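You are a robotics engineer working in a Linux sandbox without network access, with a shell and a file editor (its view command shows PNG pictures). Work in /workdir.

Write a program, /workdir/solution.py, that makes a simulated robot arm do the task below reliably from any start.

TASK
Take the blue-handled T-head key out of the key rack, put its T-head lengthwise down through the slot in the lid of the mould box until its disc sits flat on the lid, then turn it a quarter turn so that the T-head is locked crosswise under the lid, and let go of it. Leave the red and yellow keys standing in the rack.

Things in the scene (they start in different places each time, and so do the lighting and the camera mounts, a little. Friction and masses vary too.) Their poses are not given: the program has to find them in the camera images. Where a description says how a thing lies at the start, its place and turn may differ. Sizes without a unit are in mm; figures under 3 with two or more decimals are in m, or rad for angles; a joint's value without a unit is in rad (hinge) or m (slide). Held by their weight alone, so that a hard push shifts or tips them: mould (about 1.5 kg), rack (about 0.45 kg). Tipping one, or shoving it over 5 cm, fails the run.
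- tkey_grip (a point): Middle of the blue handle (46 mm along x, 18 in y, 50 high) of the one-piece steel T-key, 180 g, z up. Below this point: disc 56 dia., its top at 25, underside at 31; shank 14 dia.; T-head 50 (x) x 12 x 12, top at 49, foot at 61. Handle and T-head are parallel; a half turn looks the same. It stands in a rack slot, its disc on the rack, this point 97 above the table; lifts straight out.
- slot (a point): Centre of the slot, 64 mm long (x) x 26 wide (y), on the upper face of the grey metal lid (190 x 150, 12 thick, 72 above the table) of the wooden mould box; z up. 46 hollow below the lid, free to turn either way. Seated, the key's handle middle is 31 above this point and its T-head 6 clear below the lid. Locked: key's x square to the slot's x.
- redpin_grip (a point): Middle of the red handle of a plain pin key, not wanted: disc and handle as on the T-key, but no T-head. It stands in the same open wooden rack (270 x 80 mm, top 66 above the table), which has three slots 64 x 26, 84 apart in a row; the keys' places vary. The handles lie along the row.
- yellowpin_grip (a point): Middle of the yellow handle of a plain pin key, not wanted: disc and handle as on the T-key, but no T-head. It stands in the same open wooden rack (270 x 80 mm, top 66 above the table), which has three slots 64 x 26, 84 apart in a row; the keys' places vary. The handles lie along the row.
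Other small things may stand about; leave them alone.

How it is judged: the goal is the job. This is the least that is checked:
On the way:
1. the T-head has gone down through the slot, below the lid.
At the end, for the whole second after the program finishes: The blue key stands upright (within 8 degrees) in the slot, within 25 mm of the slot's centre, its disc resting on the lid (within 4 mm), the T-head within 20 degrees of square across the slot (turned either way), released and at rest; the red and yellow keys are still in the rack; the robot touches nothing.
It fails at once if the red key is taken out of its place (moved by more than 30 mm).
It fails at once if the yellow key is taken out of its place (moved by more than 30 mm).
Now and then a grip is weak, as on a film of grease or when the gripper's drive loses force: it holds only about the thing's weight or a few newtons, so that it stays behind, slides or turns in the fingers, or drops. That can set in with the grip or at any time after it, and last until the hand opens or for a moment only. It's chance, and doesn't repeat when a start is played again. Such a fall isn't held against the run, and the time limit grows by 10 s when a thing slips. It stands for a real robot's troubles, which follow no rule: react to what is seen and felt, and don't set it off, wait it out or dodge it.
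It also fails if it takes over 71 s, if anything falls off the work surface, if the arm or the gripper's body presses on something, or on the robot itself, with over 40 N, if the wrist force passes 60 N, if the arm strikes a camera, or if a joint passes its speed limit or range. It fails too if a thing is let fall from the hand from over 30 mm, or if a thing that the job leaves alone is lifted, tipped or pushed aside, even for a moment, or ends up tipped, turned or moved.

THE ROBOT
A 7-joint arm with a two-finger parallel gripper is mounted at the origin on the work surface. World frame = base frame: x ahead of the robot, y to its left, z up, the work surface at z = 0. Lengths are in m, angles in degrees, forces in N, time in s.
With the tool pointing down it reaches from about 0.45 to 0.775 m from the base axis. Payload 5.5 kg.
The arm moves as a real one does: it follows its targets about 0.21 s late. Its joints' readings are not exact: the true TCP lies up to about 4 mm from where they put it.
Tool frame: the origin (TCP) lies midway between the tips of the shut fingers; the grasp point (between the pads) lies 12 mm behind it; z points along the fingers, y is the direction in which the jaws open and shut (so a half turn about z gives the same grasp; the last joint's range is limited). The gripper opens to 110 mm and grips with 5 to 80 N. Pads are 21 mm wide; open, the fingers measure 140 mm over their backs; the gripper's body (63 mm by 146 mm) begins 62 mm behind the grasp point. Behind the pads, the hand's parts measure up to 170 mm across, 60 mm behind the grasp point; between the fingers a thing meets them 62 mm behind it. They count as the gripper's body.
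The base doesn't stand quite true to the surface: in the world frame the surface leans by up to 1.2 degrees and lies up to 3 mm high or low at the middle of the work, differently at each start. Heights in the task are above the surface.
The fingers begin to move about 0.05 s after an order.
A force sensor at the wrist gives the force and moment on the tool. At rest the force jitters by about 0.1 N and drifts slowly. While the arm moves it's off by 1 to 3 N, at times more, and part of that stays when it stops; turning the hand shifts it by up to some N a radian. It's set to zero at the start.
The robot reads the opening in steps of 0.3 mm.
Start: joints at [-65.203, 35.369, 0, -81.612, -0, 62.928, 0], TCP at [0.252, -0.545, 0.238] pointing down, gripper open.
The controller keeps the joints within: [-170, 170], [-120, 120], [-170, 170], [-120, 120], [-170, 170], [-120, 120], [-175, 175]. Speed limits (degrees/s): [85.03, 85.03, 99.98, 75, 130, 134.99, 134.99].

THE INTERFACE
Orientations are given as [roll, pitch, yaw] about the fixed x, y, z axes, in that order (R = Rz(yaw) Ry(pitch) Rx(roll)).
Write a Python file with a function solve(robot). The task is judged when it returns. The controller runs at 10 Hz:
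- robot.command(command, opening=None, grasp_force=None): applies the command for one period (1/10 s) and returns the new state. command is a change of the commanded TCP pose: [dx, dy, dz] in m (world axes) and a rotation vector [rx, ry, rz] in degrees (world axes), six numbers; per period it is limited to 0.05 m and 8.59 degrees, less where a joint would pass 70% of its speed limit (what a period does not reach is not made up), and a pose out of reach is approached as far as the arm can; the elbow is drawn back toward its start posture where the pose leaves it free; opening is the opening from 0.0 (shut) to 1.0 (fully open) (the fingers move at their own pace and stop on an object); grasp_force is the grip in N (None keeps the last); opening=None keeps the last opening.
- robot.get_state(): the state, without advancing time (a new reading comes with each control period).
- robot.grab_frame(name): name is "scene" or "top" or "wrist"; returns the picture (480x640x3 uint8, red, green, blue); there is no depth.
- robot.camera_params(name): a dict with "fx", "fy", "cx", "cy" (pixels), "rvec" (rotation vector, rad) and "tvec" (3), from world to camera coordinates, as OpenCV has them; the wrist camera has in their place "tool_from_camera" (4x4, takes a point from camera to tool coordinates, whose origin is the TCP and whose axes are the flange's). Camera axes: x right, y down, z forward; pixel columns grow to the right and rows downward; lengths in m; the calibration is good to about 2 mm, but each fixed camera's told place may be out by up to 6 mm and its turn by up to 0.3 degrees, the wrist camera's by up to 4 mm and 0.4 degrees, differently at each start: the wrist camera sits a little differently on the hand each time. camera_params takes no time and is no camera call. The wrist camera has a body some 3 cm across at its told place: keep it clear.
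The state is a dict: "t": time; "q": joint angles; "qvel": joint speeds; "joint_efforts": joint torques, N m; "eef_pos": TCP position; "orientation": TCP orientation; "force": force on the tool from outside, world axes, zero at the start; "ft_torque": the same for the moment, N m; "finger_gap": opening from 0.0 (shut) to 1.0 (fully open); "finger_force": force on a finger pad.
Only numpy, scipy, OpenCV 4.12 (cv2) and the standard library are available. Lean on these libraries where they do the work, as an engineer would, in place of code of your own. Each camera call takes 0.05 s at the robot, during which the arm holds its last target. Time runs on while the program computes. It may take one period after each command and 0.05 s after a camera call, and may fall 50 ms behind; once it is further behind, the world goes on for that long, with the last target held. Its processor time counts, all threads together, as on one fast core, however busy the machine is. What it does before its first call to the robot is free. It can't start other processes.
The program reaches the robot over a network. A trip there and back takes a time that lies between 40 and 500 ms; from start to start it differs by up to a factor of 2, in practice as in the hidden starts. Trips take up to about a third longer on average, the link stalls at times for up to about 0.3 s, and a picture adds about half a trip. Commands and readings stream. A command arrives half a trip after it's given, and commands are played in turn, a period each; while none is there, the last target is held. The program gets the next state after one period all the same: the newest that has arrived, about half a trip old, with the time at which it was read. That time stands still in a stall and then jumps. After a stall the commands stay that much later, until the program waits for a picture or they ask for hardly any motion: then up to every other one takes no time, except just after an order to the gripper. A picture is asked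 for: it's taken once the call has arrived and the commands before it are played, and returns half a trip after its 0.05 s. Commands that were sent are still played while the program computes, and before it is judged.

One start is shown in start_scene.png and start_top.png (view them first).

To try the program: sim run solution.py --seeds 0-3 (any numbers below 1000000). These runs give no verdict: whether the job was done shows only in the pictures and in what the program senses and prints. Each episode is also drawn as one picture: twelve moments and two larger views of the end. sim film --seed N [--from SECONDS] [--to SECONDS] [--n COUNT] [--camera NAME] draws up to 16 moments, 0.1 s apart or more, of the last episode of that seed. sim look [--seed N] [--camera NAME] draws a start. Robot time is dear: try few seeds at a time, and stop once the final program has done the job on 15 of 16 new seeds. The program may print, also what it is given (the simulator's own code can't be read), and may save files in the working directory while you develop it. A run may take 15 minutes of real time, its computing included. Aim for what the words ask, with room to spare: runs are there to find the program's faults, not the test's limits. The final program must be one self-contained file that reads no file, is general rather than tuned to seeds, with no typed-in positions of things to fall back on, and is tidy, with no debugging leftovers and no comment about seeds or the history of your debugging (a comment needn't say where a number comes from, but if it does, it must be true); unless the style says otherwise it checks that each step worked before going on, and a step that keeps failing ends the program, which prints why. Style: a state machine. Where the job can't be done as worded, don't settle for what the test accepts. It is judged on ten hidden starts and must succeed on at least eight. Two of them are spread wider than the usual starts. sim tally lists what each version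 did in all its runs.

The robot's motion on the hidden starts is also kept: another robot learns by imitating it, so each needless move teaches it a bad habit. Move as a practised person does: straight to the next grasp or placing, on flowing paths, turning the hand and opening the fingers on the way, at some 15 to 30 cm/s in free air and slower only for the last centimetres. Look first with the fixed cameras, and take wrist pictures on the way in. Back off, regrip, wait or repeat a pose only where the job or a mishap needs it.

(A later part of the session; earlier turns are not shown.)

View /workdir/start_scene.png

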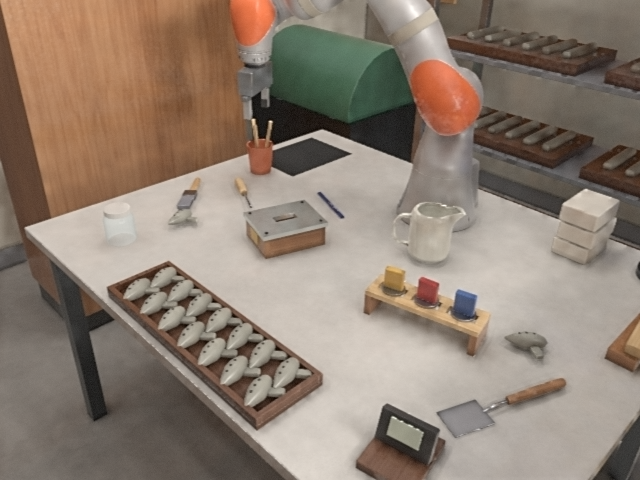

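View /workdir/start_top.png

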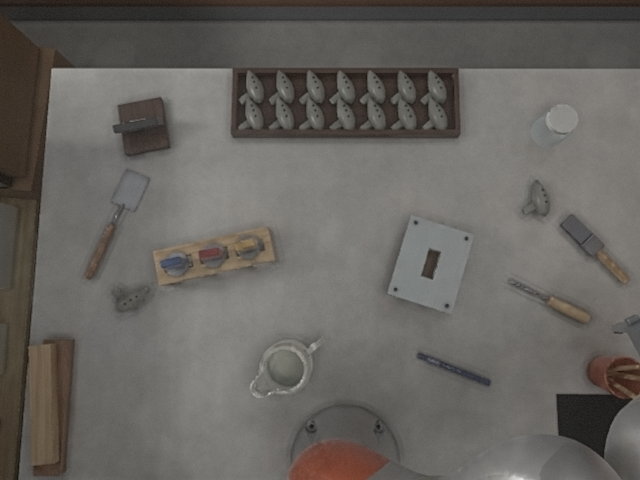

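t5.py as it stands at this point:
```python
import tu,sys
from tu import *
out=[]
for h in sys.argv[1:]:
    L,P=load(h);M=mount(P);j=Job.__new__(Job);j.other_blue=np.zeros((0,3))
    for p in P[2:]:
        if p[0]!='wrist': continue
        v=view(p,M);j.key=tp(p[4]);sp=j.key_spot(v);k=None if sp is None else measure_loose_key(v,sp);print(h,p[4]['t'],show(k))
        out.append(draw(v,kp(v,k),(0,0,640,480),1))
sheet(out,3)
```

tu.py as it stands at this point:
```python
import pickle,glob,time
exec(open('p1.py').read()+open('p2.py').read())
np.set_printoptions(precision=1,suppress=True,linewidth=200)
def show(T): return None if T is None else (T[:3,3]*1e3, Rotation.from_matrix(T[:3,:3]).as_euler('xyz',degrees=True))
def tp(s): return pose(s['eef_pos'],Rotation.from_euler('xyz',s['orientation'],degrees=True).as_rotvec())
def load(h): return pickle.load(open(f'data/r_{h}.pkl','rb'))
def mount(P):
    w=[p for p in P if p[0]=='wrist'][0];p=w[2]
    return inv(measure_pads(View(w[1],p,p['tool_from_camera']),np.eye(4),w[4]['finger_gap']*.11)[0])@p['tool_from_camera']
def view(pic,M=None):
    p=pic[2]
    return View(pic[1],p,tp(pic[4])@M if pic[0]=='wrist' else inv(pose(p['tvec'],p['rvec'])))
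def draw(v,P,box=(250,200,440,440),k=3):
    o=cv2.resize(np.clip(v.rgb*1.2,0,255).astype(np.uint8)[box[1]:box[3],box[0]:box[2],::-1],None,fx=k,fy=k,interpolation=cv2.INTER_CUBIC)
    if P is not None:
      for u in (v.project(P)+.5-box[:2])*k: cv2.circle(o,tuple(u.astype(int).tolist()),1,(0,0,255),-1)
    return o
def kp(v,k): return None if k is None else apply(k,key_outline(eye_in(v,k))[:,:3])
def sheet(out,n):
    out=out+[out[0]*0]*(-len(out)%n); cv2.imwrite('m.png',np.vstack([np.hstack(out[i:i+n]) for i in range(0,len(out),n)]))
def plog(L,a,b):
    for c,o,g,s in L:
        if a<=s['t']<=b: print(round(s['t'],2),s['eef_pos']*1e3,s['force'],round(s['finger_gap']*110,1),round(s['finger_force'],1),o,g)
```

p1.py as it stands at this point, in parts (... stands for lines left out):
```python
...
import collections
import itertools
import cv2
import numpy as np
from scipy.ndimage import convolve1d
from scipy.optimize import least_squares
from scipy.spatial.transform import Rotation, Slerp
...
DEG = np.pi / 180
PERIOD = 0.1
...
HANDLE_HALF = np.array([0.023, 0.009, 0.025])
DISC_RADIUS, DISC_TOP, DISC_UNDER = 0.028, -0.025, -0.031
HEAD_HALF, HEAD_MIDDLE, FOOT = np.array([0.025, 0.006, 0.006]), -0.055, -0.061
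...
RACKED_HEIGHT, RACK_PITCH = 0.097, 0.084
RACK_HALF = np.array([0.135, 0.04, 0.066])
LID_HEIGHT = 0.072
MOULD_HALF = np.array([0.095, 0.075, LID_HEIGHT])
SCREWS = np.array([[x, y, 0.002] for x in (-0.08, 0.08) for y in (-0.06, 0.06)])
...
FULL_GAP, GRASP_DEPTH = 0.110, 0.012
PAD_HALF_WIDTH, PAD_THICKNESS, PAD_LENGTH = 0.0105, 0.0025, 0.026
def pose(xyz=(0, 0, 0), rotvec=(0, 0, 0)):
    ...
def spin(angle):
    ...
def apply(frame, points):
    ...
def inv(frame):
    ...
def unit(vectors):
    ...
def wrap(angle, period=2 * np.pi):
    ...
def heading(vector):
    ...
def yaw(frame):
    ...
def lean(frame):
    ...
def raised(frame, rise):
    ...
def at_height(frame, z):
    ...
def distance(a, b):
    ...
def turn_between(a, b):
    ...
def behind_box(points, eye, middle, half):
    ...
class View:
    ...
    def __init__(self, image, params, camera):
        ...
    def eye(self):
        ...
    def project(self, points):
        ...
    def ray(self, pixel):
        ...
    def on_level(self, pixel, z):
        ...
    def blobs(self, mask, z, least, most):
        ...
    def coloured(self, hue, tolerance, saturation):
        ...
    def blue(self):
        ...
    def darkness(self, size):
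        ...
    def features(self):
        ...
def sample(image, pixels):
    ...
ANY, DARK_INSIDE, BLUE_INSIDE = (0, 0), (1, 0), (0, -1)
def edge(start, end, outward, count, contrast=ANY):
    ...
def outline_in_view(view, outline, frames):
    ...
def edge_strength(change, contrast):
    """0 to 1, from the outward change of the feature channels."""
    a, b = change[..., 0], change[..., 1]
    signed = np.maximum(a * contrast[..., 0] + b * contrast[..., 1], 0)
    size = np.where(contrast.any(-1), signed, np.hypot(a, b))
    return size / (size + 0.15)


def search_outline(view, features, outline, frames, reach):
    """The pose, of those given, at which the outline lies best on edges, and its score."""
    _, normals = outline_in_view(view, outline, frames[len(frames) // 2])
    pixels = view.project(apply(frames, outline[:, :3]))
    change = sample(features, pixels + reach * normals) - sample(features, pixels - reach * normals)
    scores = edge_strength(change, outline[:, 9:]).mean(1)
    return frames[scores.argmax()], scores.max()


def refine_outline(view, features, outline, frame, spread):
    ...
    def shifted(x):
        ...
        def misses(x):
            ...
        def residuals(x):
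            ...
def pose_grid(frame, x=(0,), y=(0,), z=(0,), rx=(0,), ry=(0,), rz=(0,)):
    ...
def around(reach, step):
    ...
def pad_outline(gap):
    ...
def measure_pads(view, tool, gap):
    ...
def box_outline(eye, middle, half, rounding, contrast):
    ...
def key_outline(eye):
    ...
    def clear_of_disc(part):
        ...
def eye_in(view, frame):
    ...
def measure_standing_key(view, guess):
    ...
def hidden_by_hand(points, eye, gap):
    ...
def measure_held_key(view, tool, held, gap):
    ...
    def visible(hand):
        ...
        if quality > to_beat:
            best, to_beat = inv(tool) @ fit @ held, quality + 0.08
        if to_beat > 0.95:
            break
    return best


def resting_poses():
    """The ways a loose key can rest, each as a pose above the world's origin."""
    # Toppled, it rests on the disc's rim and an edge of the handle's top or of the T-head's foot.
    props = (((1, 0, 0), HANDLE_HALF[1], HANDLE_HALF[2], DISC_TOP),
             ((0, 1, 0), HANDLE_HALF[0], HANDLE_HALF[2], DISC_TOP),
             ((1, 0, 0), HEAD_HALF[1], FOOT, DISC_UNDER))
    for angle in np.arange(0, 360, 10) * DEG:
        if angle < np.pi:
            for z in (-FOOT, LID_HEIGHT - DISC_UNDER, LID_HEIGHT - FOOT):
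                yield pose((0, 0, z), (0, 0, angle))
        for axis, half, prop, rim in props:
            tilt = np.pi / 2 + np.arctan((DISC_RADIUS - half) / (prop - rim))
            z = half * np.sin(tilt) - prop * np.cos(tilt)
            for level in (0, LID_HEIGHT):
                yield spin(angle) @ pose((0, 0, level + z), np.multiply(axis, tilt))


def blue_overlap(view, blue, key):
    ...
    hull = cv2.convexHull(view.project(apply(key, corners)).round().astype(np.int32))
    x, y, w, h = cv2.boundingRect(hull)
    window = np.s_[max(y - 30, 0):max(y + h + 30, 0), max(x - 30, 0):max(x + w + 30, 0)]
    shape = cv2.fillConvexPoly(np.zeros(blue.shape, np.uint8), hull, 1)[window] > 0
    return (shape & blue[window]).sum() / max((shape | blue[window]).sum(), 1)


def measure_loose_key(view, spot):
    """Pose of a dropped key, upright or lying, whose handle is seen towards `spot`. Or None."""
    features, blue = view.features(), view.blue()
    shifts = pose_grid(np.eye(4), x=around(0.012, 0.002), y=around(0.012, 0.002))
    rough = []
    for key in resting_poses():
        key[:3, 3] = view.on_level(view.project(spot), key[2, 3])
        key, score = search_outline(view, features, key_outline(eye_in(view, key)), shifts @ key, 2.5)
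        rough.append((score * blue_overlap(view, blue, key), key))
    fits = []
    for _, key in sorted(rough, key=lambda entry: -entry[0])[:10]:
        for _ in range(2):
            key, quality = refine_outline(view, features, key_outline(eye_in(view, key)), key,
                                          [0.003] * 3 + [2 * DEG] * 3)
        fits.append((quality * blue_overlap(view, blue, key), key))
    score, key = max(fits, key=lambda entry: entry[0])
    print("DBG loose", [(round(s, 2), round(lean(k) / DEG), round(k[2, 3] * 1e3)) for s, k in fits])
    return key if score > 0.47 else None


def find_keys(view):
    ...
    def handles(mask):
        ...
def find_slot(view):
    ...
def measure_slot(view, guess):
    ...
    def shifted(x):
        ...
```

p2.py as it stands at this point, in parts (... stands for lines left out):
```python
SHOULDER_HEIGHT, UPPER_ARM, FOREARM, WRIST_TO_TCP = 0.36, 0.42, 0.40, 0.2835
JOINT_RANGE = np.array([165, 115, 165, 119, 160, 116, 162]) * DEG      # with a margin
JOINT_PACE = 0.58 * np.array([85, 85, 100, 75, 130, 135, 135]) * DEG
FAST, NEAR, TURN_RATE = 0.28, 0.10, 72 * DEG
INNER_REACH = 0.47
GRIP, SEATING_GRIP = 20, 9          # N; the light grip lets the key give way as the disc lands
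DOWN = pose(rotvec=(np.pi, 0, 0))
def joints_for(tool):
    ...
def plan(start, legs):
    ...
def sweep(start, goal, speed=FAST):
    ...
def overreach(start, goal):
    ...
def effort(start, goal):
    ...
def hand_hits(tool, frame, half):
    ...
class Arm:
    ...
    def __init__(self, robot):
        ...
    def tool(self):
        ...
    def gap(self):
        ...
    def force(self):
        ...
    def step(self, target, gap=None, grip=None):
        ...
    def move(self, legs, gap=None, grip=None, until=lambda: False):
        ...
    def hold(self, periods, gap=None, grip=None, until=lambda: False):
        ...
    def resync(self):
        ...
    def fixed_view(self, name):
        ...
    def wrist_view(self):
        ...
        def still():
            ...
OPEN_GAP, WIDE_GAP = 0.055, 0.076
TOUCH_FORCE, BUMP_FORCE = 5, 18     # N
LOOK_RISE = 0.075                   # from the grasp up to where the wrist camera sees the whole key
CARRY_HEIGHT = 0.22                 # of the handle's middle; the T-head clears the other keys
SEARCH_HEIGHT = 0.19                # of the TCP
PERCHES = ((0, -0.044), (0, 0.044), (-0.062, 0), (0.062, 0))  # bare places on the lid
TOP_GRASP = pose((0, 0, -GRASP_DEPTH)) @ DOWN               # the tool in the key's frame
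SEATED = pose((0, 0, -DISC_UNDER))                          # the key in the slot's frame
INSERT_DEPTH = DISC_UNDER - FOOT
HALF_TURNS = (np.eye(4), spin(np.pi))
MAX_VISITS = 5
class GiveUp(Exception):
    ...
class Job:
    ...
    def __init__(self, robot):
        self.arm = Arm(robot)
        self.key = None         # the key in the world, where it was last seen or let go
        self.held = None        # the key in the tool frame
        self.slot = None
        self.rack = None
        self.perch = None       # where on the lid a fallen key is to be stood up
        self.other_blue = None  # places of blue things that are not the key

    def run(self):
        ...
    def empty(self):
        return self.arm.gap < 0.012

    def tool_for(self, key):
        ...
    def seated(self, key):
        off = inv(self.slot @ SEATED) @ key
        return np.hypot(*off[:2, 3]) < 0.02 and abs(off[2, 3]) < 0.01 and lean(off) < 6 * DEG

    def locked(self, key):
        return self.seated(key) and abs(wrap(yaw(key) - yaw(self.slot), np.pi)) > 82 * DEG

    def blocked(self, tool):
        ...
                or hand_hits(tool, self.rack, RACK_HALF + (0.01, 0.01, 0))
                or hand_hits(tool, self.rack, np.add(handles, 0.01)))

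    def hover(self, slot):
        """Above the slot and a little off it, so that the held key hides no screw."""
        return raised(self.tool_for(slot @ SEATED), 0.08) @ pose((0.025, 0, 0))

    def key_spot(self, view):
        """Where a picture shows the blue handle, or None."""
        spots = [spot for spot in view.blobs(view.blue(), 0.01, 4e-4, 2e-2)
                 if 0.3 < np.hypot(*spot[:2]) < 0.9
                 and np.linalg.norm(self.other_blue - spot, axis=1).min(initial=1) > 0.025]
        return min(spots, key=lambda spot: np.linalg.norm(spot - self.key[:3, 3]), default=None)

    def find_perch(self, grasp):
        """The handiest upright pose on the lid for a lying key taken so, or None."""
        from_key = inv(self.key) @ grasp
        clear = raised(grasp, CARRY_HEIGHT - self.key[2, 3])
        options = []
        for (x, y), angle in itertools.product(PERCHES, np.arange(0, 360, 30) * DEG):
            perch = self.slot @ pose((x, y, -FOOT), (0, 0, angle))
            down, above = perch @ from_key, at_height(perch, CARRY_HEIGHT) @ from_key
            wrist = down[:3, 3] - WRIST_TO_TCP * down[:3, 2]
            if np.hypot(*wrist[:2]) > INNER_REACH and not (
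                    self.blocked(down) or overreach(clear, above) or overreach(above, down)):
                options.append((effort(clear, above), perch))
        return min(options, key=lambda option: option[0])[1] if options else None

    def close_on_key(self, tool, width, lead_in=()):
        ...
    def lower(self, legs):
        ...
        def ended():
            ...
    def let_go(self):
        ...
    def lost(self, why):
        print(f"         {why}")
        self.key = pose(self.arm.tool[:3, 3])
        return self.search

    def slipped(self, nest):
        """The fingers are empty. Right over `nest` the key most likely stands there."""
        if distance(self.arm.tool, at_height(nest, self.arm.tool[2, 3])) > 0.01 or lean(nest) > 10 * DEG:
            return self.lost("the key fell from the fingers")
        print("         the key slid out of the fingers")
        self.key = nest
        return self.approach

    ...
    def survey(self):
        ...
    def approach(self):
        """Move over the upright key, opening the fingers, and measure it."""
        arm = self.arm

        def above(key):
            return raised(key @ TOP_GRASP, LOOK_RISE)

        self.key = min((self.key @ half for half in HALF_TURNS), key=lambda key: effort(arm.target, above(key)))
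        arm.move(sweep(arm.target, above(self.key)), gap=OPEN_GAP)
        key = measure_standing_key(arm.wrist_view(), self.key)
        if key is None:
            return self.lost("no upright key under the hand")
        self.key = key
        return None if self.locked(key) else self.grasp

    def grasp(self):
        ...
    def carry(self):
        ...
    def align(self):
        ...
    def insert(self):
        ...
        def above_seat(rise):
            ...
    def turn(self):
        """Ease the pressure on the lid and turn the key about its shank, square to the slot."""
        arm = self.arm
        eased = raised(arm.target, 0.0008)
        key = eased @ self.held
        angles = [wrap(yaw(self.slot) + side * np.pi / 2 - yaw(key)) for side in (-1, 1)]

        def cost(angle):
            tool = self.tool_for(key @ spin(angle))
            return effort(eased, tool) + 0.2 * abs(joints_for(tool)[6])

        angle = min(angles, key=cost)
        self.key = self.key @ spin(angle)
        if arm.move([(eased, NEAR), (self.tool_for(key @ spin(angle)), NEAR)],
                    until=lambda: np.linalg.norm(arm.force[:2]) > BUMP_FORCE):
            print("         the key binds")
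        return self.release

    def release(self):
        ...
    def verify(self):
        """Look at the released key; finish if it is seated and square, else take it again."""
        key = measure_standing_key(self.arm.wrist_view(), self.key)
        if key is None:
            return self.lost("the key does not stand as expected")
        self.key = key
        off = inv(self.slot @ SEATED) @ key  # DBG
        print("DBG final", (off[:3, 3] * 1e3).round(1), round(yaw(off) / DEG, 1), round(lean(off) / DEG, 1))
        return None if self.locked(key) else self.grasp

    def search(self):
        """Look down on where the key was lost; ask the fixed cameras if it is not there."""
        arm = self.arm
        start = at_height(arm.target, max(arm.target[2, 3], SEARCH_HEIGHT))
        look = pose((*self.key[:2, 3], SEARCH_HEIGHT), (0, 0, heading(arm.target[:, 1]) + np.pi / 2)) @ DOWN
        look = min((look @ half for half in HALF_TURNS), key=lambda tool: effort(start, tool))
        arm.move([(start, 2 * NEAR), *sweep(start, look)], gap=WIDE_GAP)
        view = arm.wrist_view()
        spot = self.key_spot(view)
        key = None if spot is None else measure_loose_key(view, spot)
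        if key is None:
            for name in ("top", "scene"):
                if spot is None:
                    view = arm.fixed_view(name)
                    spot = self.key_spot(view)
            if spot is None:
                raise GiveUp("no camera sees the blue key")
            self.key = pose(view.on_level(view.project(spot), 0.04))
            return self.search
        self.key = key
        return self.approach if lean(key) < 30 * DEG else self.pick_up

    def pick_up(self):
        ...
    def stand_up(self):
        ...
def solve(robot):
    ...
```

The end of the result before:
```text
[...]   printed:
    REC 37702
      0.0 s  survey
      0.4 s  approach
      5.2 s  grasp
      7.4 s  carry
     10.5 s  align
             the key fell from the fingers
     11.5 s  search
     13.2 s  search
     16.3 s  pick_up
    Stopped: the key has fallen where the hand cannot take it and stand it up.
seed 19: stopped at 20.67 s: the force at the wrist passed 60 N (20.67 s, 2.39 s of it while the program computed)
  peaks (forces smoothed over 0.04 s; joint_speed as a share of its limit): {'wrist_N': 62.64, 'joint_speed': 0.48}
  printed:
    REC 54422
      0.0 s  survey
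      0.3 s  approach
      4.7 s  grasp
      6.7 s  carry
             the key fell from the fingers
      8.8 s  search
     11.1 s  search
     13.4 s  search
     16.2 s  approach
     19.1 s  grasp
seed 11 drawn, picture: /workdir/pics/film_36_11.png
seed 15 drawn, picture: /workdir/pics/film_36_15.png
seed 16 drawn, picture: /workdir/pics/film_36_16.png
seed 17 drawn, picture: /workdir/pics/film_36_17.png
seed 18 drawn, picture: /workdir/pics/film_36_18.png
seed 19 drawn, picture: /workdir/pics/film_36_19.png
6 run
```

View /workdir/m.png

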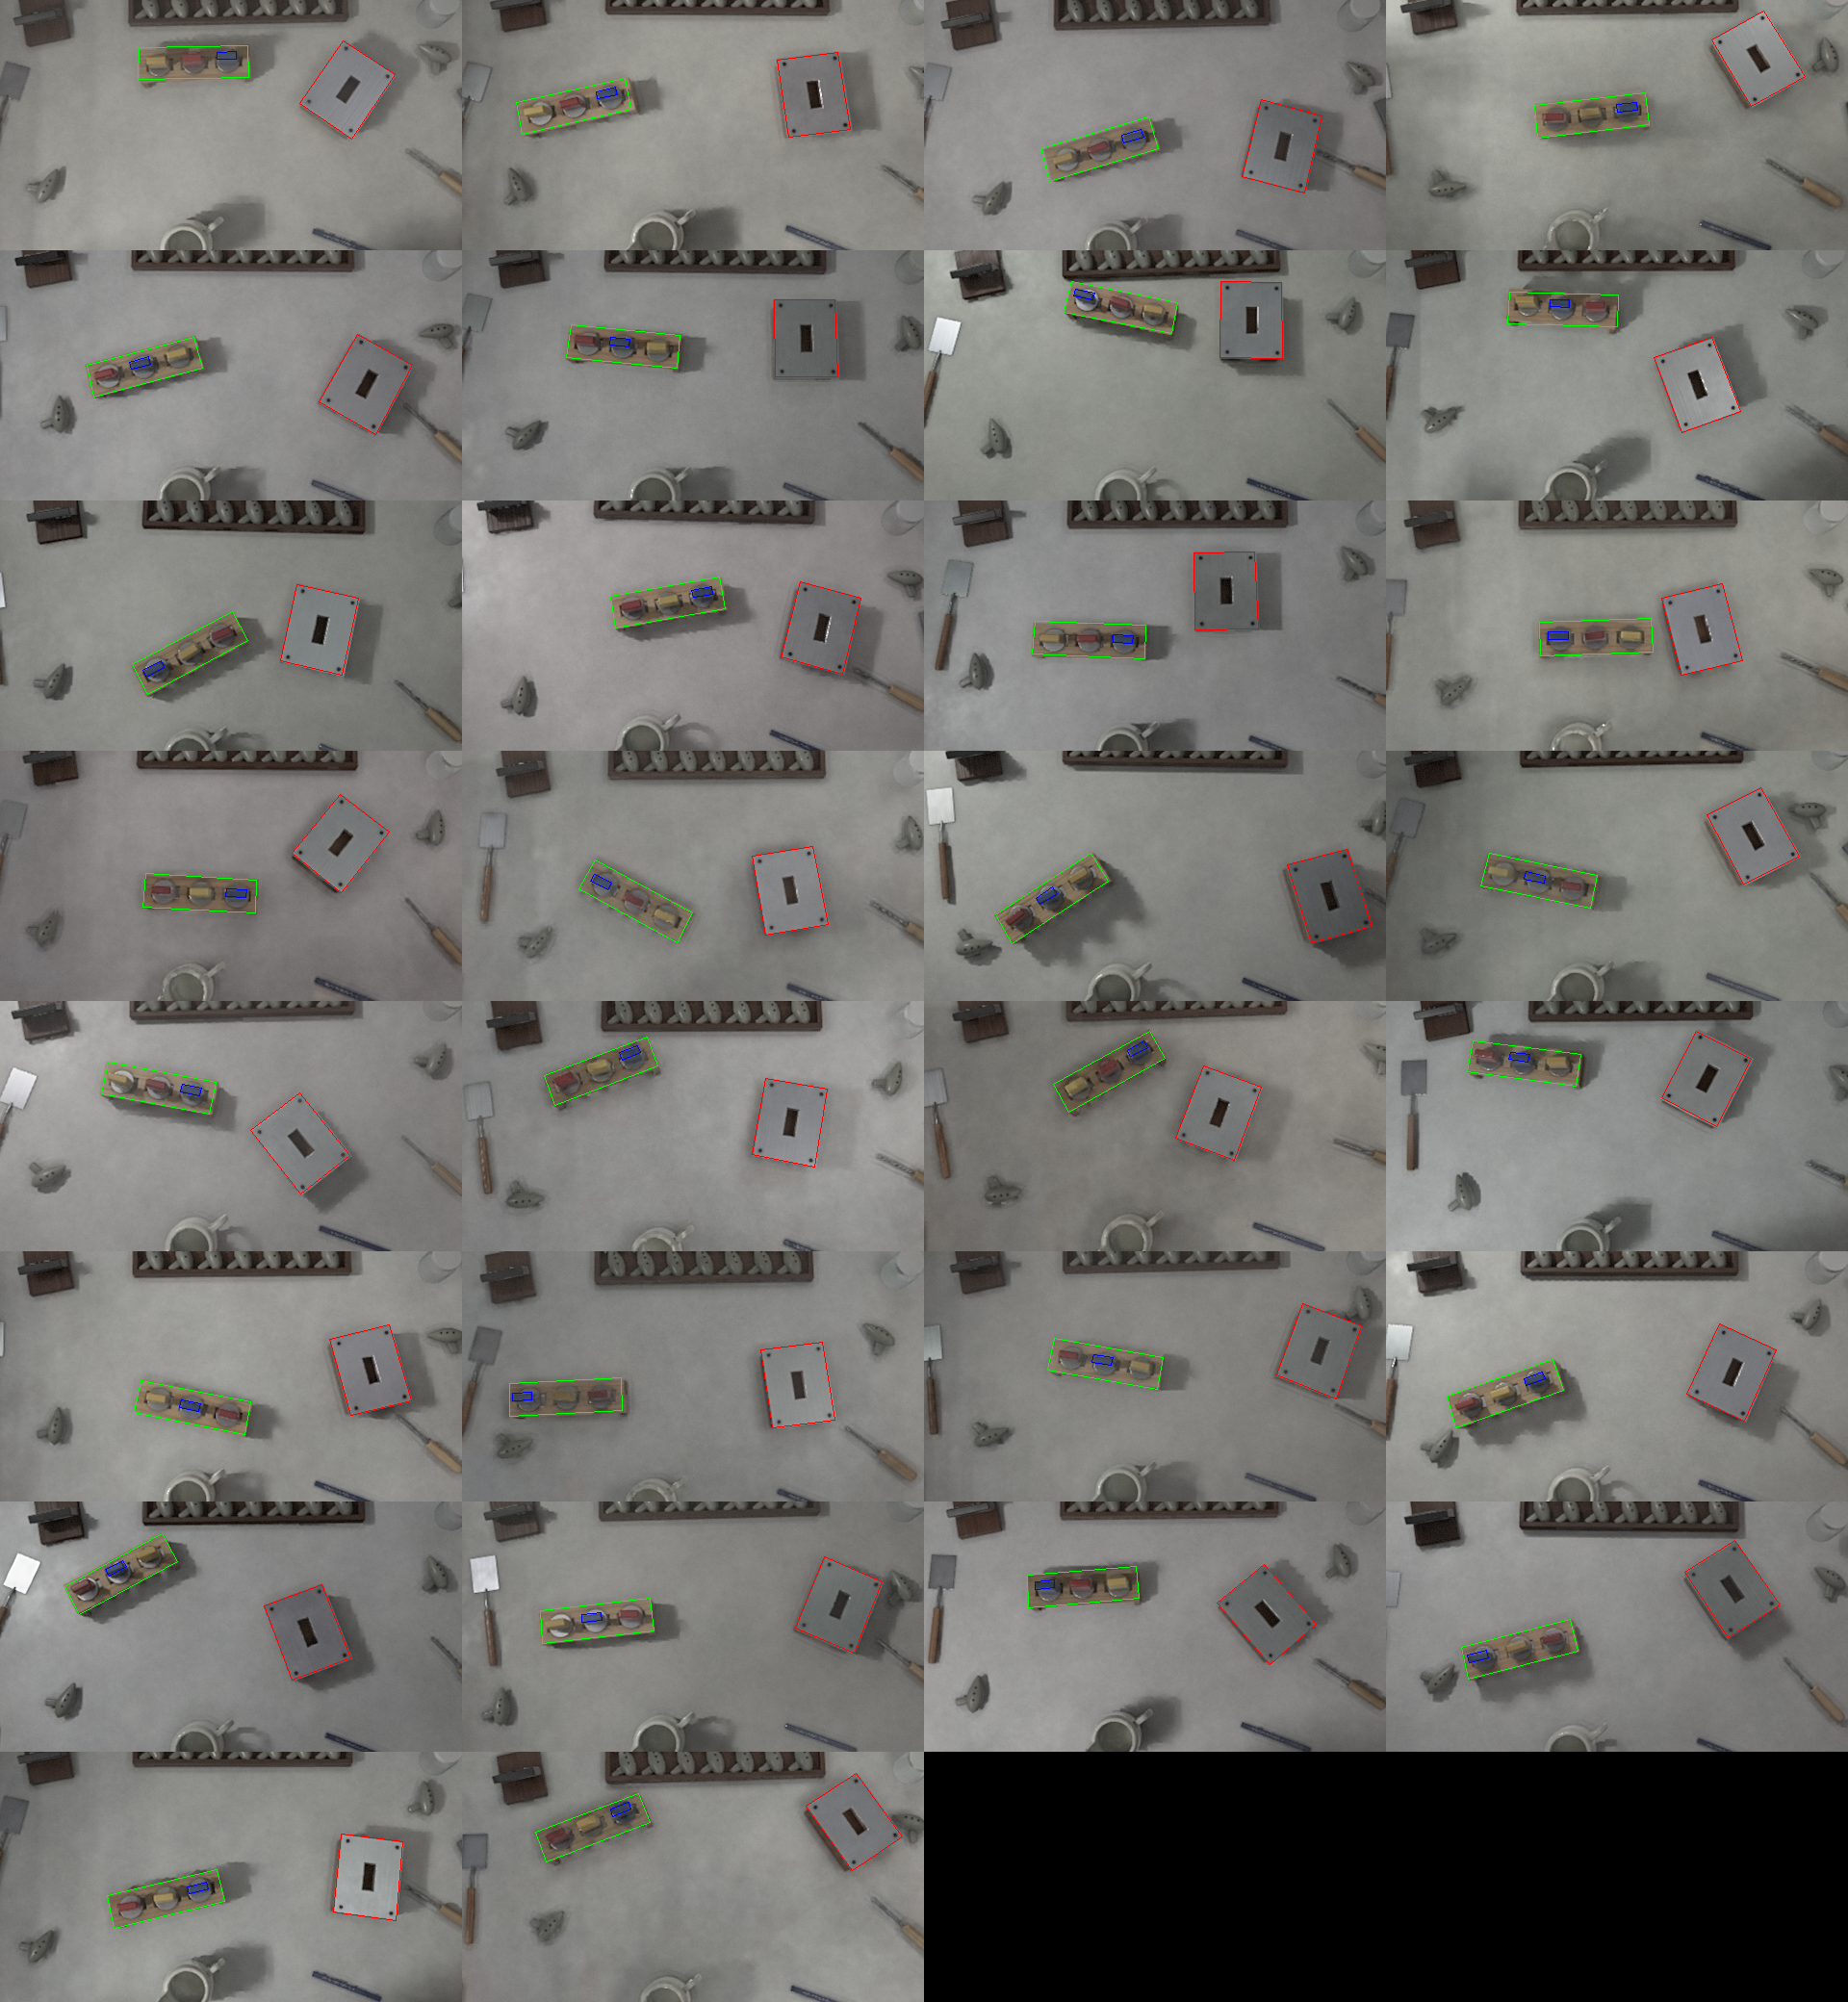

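```bash
cd /workdir; python3 t5.py 47758 19687 37702 54422| sed 's/np.float64//g' | cut -c1-110; python3 -c "
from tu import *
plog(load(19687)[0],10.8,13.6);plog(load(27987)[0],7.6,8.7)"
```

View /workdir/m.png

```text
DBG loose [((0.36), 111, 18), ((0.28), 110, 19), ((0.24), 96, 26), ((0.37), 112, 18), ((0.3), 110, 19), ((0.24
47758 10.7083 None
DBG loose [((0.52), 112, 19), ((0.5), 112, 19), ((0.37), 2, 62), ((0.28), 2, 60), ((0.26), 0, 62), ((0.34), 3,
47758 13.975 (array([473.4, 116. ,  18.8]), array([111.9,   0.7, -83. ]))
DBG loose [((0.38), 2, 102), ((0.32), 1, 100), ((0.37), 1, 103), ((0.35), 1, 103), ((0.33), 3, 99), ((0.36), 2
19687 10.25 None
DBG loose [((0.71), 1, 101), ((0.69), 1, 102), ((0.57), 1, 102), ((0.51), 1, 102), ((0.45), 4, 64), ((0.42), 3
19687 13.9667 (array([ 581.5, -204.1,  101.3]), array([-0.7, -0.9, 28.7]))
DBG loose [((0.75), 1, 101), ((0.69), 1, 101), ((0.55), 1, 102), ((0.5), 1, 103), ((0.38), 4, 64), ((0.47), 4,
19687 15.8 (array([ 581.5, -204.1,  100.7]), array([-0.8, -0.8, 28.5]))
DBG loose [((0.69), 1, 102), ((0.61), 1, 102), ((0.46), 2, 69), ((0.64), 1, 102), ((0.33), 1, 62), ((0.33), 96
19687 19.0 (array([ 582.4, -203.3,  102.1]), array([ 0.5, -0.7, 29.2]))
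DBG loose [((0.4), 1, 102), ((0.36), 1, 104), ((0.36), 4, 65), ((0.4), 0, 104), ((0.31), 2, 59), ((0.36), 107,
19687 23.8167 None
DBG loose [((0.38), 1, 130), ((0.37), 1, 131), ((0.36), 2, 130), ((0.37), 0, 130), ((0.37), 2, 104), ((0.35), 
19687 25.7083 None
DBG loose [((0.36), 3, 106), ((0.39), 0, 137), ((0.32), 1, 133), ((0.37), 1, 101), ((0.35), 2, 129), ((0.34), 
19687 27.5667 None
DBG loose [((0.3), 95, 25), ((0.28), 96, 26), ((0.17), 93, 25), ((0.16), 94, 24), ((0.14), 98, 24), ((0.14), 9
37702 11.4583 None
DBG loose [((0.29), 96, 24), ((0.21), 93, 23), ((0.3), 96, 26), ((0.16), 94, 23), ((0.12), 96, 23), ((0.14), 9
37702 13.25 None
DBG loose [((0.71), 94, 26), ((0.68), 94, 26), ((0.33), 100, 27), ((0.25), 96, 23), ((0.26), 93, 26), ((0.25),
37702 16.3 (array([ 528. , -221.3,   26.3]), array([-162.3,   86.1,  145.4]))
54422 10.6417 None
DBG loose [((0.36), 92, 26), ((0.4), 93, 25), ((0.36), 3, 66), ((0.33), 97, 29), ((0.45), 4, 67), ((0.42), 2, 
54422 13.375 None
DBG loose [((0.53), 4, 66), ((0.52), 5, 65), ((0.34), 96, 27), ((0.43), 92, 97), ((0.37), 1, 102), ((0.46), 2,
54422 16.225 (array([565. , 170.5,  65.9]), array([ -0.5,   3.9, 101.9]))
DBG loose [((0.57), 1, 68), ((0.47), 0, 65), ((0.54), 96, 95), ((0.42), 3, 104), ((0.44), 96, 95), ((0.5), 92,
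54422 19.1417 (array([564.9, 177.3,  67.6]), array([  0.9,  -0.9, 101.8]))
10.91 [ 527.7 -194.6  170.3] [-0.7 -0.1 -1.2] 18.0 13.6 None 9.28808173568
11.02 [ 529.  -195.2  168.5] [-0.5  0.2 -1. ] 18.0 12.0 None 9
11.1 [ 531.  -196.1  165.9] [-0.2  0.3 -1.4] 18.0 10.5 0.19 9
11.2 [ 534.4 -197.7  161.1] [-0.6  0.3 -1.4] 18.0 9.3 None 9
11.28 [ 537.8 -199.3  156.4] [-1.1 -0.1 -1.5] 18.0 9.0 None 9
11.41 [ 544.9 -202.7  146.6] [-0.4 -1.1 -0.1] 18.6 0.0 None 9
11.5 [ 549.6 -204.8  139.9] [-0.9 -0.1  0.6] 20.5 0.0 None 9
11.57 [ 552.8 -206.4  135.1] [-1.  -0.9  0.2] 20.8 0.0 0.0 9
11.7 [ 556.5 -208.1  128.7] [-1.2 -2.1  3.9] 20.8 2.2 None 9
11.79 [ 557.8 -209.3  126.2] [-18.3  -4.7  44. ] 21.1 18.1 None 9
11.92 [ 558.9 -209.9  123.7] [-14.6  -5.1  29.9] 19.3 12.2 None 9
12.01 [ 559.2 -209.5  121.2] [-4.4  1.3  6.4] 10.7 8.6 None 9
12.1 [ 559.2 -209.4  119.7] [-7.7  1.2 12.1] 10.7 9.4 None 9
12.21 [ 559.2 -209.4  118.3] [-6.8  0.7  9. ] 10.4 8.5 None 9
12.3 [ 559.2 -209.4  118. ] [-6.5  1.2  8.2] 10.4 8.4 None 9
12.42 [ 559.4 -209.4  119.1] [-1.1 -0.4 -0.4] 9.2 6.9 None 9
12.52 [ 559.3 -209.4  122.1] [-1.3 -0.1 -1.5] 1.8 1.1 None 9
12.61 [ 559.1 -209.4  126.6] [-1.3 -0.4 -0.8] 0.6 0.2 None 9
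12.71 [ 558.3 -209.3  133.3] [-0.  -0.5 -0.3] 0.6 0.2 None 9
12.81 [ 556.4 -208.9  140.9] [ 0.1 -0.3  0.5] 0.6 0.0 None 9
12.91 [ 553.1 -208.3  148.4] [ 0.3 -0.3  0.9] 0.6 0.0 None 9
13.0 [ 549.2 -207.5  154.6] [-0.3 -0.5  0.4] 0.6 0.0 None 9
13.09 [ 545.1 -206.6  159.8] [-0.3 -0.3  0.6] 0.6 0.0 None 9
13.2 [ 540.8 -205.8  164.2] [-0.5  0.   0.8] 0.6 0.0 None 9
13.3 [ 538.  -205.1  166.8] [-0.7 -0.3  0.6] 0.6 0.0 None 9
13.39 [ 536.5 -204.8  168.1] [-0.6 -0.3  0.1] 0.6 0.0 None 9
7.67 [457.2 122.7  87. ] [-0.2 -0.7 -0.6] 20.8 0.0 None 20
7.78 [457.2 122.7  92.5] [ 0.3 -0.6 -0.7] 20.8 0.0 0.0 20
7.87 [457.3 122.7 100.7] [ 1.1 -1.8 -0.7] 20.8 0.0 None 20
7.93 [457.3 122.7 108.7] [ 0.1 -1.1 -1.2] 20.8 0.0 None 20
8.07 [457.5 122.7 129.1] [0.  0.6 0.4] 20.8 0.0 None 20
8.16 [457.7 122.4 145. ] [0.1 0.4 1.7] 20.5 0.0 None 20
8.28 [458.  120.4 165.1] [-0.1 -0.1  0.7] 2.4 0.0 None 20
8.38 [458.6 115.8 179.9] [-0.6  0.4  0.6] 0.3 0.0 None 20
8.47 [459.6 107.  190.7] [0.5 0.3 1.6] 0.3 0.0 None 20
8.57 [460.9  93.7 196.8] [-0.3  0.6  0.5] 0.3 0.0 None 20
8.68 [462.3  76.4 199.1] [-0.5  1.2  0.4] 0.3 0.0 0.6909090909090909 20
```

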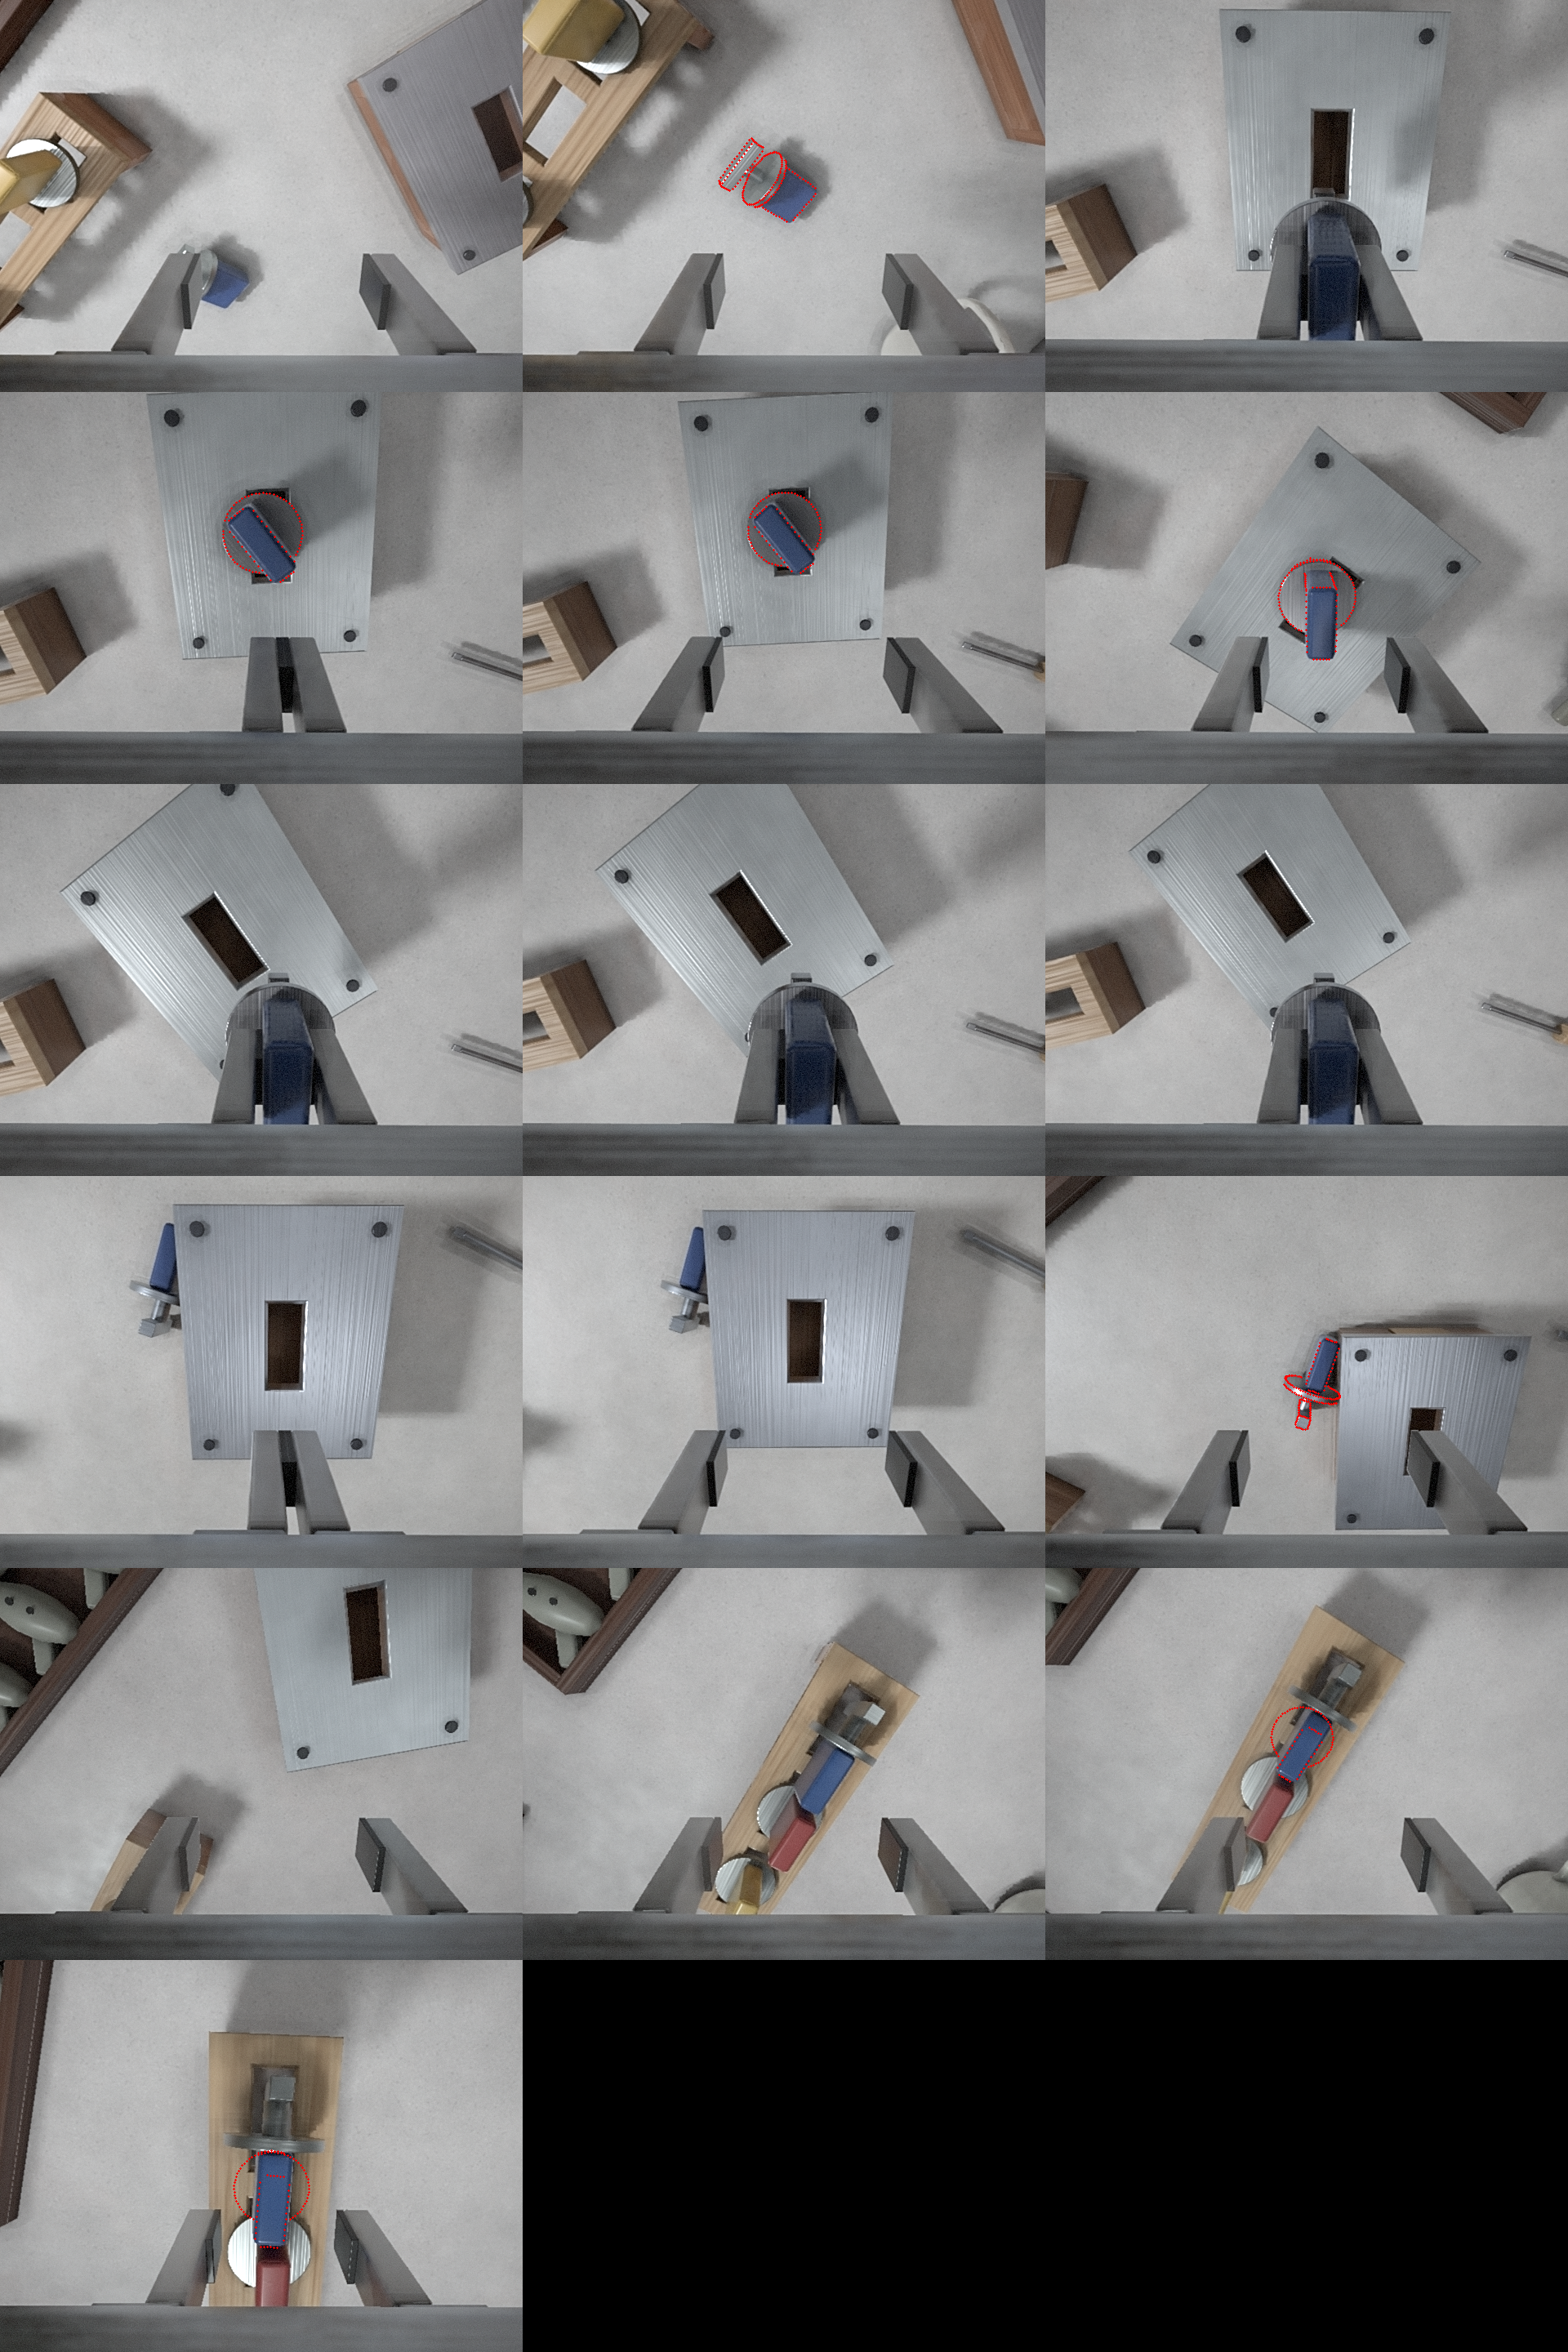

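```bash
cd /workdir; python3 - <<'E'
def rep(a,b):
    global s
    assert a in s,a
    s=s.replace(a,b)
s=open('p1.py').read()
rep('''def resting_poses():
    """The ways a loose key can rest, each as a pose above the world's origin."""''','''def resting_poses(level):
    """The ways a loose key can rest on a level, each as a pose above the world's origin."""''')
rep('''            for z in (-FOOT, LID_HEIGHT - DISC_UNDER, LID_HEIGHT - FOOT):
                yield pose((0, 0, z), (0, 0, angle))''','''            for base in (FOOT, DISC_UNDER) if level else (FOOT,):
                yield pose((0, 0, level - base), (0, 0, angle))''')
rep('''            for level in (0, LID_HEIGHT):
                yield spin''','''            yield spin''')
rep('''def measure_loose_key(view, spot):
    """Pose of a dropped key, upright or lying, whose handle is seen towards `spot`. Or None."""''','''def measure_loose_key(view, pixel, level):
    """Pose of a key, upright or lying on a level, whose handle is seen at a pixel. Or None."""''')
rep("resting_poses():\n        key[:3, 3] = view.on_level(view.project(spot)","resting_poses(level):\n        key[:3, 3] = view.on_level(pixel")
rep("[:10]:","[:6]:")
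open('p1.py','w').write(s)
s=open('p2.py').read()
rep('''        return self.arm.gap < 0.012
''','''        """Whether the fingers have shut on nothing; notes where they last had not."""
        if self.arm.gap < 0.012:
            return True
        self.last_hold = self.arm.tool
        return False
''')
rep("        self.slot = None\n","        self.last_hold = None   # the tool's pose when the key was last felt in the fingers\n        self.slot = None\n")
rep('''        if distance(self.arm.tool, at_height(nest, self.arm.tool[2, 3])) > 0.01 or lean(nest) > 10 * DEG:
            return self.lost("the key fell from the fingers")''','''        if distance(self.last_hold, at_height(nest, self.last_hold[2, 3])) > 0.01:
            self.key = self.last_hold @ self.held
            return self.lost("the key fell from the fingers")''')
rep("        self.key = pose(self.arm.tool[:3, 3])\n","")
rep('''    def find_perch''','''    def level_under(self, view, pixel):
        """Height of what the thing seen at a pixel rests on: lid, rack or table."""
        for frame, half in ((self.slot, MOULD_HALF), (self.rack, RACK_HALF)):
            place = apply(inv(frame), view.on_level(pixel, half[2] + 0.03)[None])[0]
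            if (np.abs(place[:2]) < half[:2]).all():
                return half[2]
        return 0

    def look_at_key(self):
        """Measure the upright key under the hand, and the slot too if it is near."""
        view = self.arm.wrist_view()
        key = measure_standing_key(view, self.key)
        if key is None:
            return self.lost("no upright key under the hand")
        slot = measure_slot(view, self.slot) if distance(key, self.slot) < 0.12 else None
        self.key, self.slot = key, self.slot if slot is None else slot
        off = inv(self.slot @ SEATED) @ key  # DBG
        print("DBG final", slot is not None, (off[:3, 3] * 1e3).round(1), round(yaw(off) / DEG, 1), round(lean(off) / DEG, 1))
        return None if self.locked(key) else self.grasp

    def find_perch''')
rep("Measure the upright key under the hand, and the slot too if it is near.","Measure the upright key under the hand, and the slot if near. Returns the next state.")
rep('''        key = measure_standing_key(arm.wrist_view(), self.key)
        if key is None:
            return self.lost("no upright key under the hand")
        self.key = key
        return None if self.locked(key) else self.grasp
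''','''        return self.look_at_key()
''')
a=s.index("        key = measure_standing_key(self.arm.wrist_view()");b=s.index("    def search")
s=s[:a]+"        return self.look_at_key()\n\n"+s[b:]
rep("np.hypot(*off[:2, 3]) < 0.02 and","np.hypot(*off[:2, 3]) < 0.035 and")
rep('''        return self.seated(key) and abs(wrap(yaw(key) - yaw(self.slot), np.pi)) > 82 * DEG''','''        return (self.seated(key) and distance(key, self.slot @ SEATED) < 0.018
                and abs(wrap(yaw(key) - yaw(self.slot), np.pi)) > 82 * DEG)''')
rep('''        """Ease the pressure on the lid and turn the key about its shank, square to the slot."""
        arm = self.arm
        eased = raised(arm.target, 0.0008)''','''        """Ease the pressure on the lid and turn the key, in the slot's middle, square to it."""
        arm = self.arm
        centring = pose((*(self.slot[:2, 3] - self.key[:2, 3]), 0))
        eased = raised(centring @ arm.target, 0.0008)''')
rep("self.key = self.key @ spin(angle)","self.key = centring @ self.key @ spin(angle)")
rep('''    def key_spot(self, view):
        """Where a picture shows the blue handle, or None."""''','''    def key_pixel(self, view):
        """Where a picture shows the blue handle, or None."""''')
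rep('''        return min(spots, key=lambda spot: np.linalg.norm(spot - self.key[:3, 3]), default=None)''','''        if not spots:
            return None
        return view.project(min(spots, key=lambda spot: np.linalg.norm(spot - self.key[:3, 3])))''')
a=s.index("        spot = self.key_spot(view)");b=s.index("            return self.search\n        self.key = key")
s=s[:a]+'''        pixel = self.key_pixel(view)
        key = None if pixel is None else measure_loose_key(view, pixel, self.level_under(view, pixel))
        if key is None:
            for name in ("top", "scene"):
                if pixel is None:
                    view = arm.fixed_view(name)
                    pixel = self.key_pixel(view)
            if pixel is None:
                raise GiveUp("no camera sees the blue key")
            self.key = pose(view.on_level(pixel, self.level_under(view, pixel) + 0.03))
'''+s[b:]
rep("SEATED), 0.08)","SEATED), 0.085)")
open('p2.py','w').write(s)
E
cat > t7.py <<'E'
import tu,types
from tu import *
for h,i in((47758,-1),(54422,-2),(54422,-1),(37702,-1)):
    L,P=load(h);M=mount(P);j=Job.__new__(Job);v0=view(P[0]);j.key,j.rack=find_keys(v0);j.slot=find_slot(v0);j.other_blue=np.zeros((0,3))
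    v=view(P[i],M);T=tp(P[i][4]);k0=j.key;j.key=T;px=j.key_pixel(v);j.key=k=measure_loose_key(v,px,j.level_under(v,px));print(h,show(k),show(j.slot))
    if h==54422: print(show(measure_standing_key(v,k0)))
    if k is None or h==37702: continue
    across=np.abs(k[2,:2]).argmin();jaws=unit(k[:3,across]*(1,1,0));jaws*=np.sign(np.cross(jaws,(0,0,1))@k[:3,2]);place=k[:3,3]+(0,0,.005)
    for half,slant in itertools.product(HALF_TURNS,np.array([42,32,22,6])*DEG):
        tool=pose(place,jaws*slant)@spin(heading(jaws)+np.pi/2)@DOWN@half@pose((0,0,GRASP_DEPTH));b=tool@pose((0,0,-.05))
        print(round(half[0,0]),round(slant/DEG),j.blocked(tool),joints_for(tool)/DEG,round(overreach(T,at_height(b,.19))/DEG),round(overreach(b,tool)/DEG),j.find_perch(tool) is not None)
E
python3 t7.py
```

```text
DBG loose [(np.float64(0.52), 112, 19), (np.float64(0.5), 112, 19), (np.float64(0.37), 2, 62), (np.float64(0.28), 2, 60), (np.float64(0.26), 0, 62), (np.float64(0.34), 3, 62)]
47758 (array([473.4, 116. ,  18.8]), array([111.9,   0.7, -83. ])) (array([ 427.7, -169.1,   72. ]), array([  0. ,   0. , 167.3]))
1 42 False [  17.7   50.9    0.  -131.7 -169.8   44.5    0.7] 46 19 False
1 32 False [  16.6   46.     0.  -127.9 -168.5   26.    -2.3] 106 14 False
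1 22 False [  15.5   43.7    0.  -122.4 -157.9    8.4  -14. ] 37 10 False
1 6 False [  14.2   44.7    0.  -111.1   -2.4   18.3 -170.6] 26 9 False
-1 42 False [  17.7   50.9    0.  -131.7 -169.8   44.5 -179.3] 21 19 False
-1 32 False [  16.6   46.     0.  -127.9 -168.5   26.   177.7] 14 16 False
-1 22 False [  15.5   43.7    0.  -122.4 -157.9    8.4  166. ] 6 10 False
-1 6 False [  14.2   44.7    0.  -111.1   -2.4   18.3    9.4] 0 0 True
DBG loose [(np.float64(0.46), 95, 88), (np.float64(0.47), 3, 94), (np.float64(0.45), 3, 95), (np.float64(0.56), 94, 89), (np.float64(0.44), 92, 91), (np.float64(0.43), 97, 86)]
54422 (array([569.4, 163.2,  88.5]), array([-162.3,   85.8,  -58.9])) (array([ 609.1, -167.6,   72. ]), array([  0. ,   0. , -35.2]))
DBG standing 0.67
(array([571.7, 158.1,  98.9]), array([  0. ,  -0.1, 104.2]))
1 42 True [ 32.8  57.3   0.  -79.5 -43.3  67.1 -44.5] 0 0 True
1 32 True [ 29.5  53.4   0.  -82.5 -36.2  59.6 -50.9] 0 0 True
1 22 True [ 25.7  50.3   0.  -84.8 -27.3  53.1 -59.7] 0 0 True
1 6 True [ 18.7  47.4   0.  -87.1  -8.3  46.3 -79. ] 0 0 True
-1 42 True [ 32.8  57.3   0.  -79.5 -43.3  67.1 135.5] 0 0 True
-1 32 True [ 29.5  53.4   0.  -82.5 -36.2  59.6 129.1] 0 0 True
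-1 22 True [ 25.7  50.3   0.  -84.8 -27.3  53.1 120.3] 0 0 True
-1 6 True [ 18.7  47.4   0.  -87.1  -8.3  46.3 101. ] 0 0 True
DBG loose [(np.float64(0.58), 98, 83), (np.float64(0.55), 3, 91), (np.float64(0.43), 94, 95), (np.float64(0.52), 2, 92), (np.float64(0.39), 93, 91), (np.float64(0.42), 94, 93)]
54422 (array([569.1, 166.4,  82.7]), array([172.3,  81.8,  94.5])) (array([ 609.1, -167.6,   72. ]), array([  0. ,   0. , -35.2]))
DBG standing 0.59
None
1 42 True [ -1.1  56.1   0.  -83.6  47.4  62.2  45.5] 0 0 True
1 32 True [  2.5  52.5   0.  -85.7  39.5  55.1  53.3] 0 0 True
1 22 True [  6.5  49.8   0.  -87.1  29.4  49.4  63.7] 0 0 True
1 6 True [ 13.6  47.7   0.  -87.7   8.5  44.8  85.3] 0 0 False
-1 42 True [  -1.1   56.1    0.   -83.6   47.4   62.2 -134.5] 0 0 True
-1 32 True [   2.5   52.5    0.   -85.7   39.5   55.1 -126.7] 0 0 True
-1 22 True [   6.5   49.8    0.   -87.1   29.4   49.4 -116.3] 0 0 True
-1 6 True [ 13.6  47.7   0.  -87.7   8.5  44.8 -94.7] 0 0 False
DBG loose [(np.float64(0.71), 94, 26), (np.float64(0.68), 94, 26), (np.float64(0.33), 100, 27), (np.float64(0.25), 96, 23), (np.float64(0.26), 93, 26), (np.float64(0.25), 93, 26)]
37702 (array([ 528. , -221.3,   26.3]), array([-162.3,   86.1,  145.4])) (array([ 428.7, -255.1,   72. ]), array([  0. ,   0. , 146.2]))
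```

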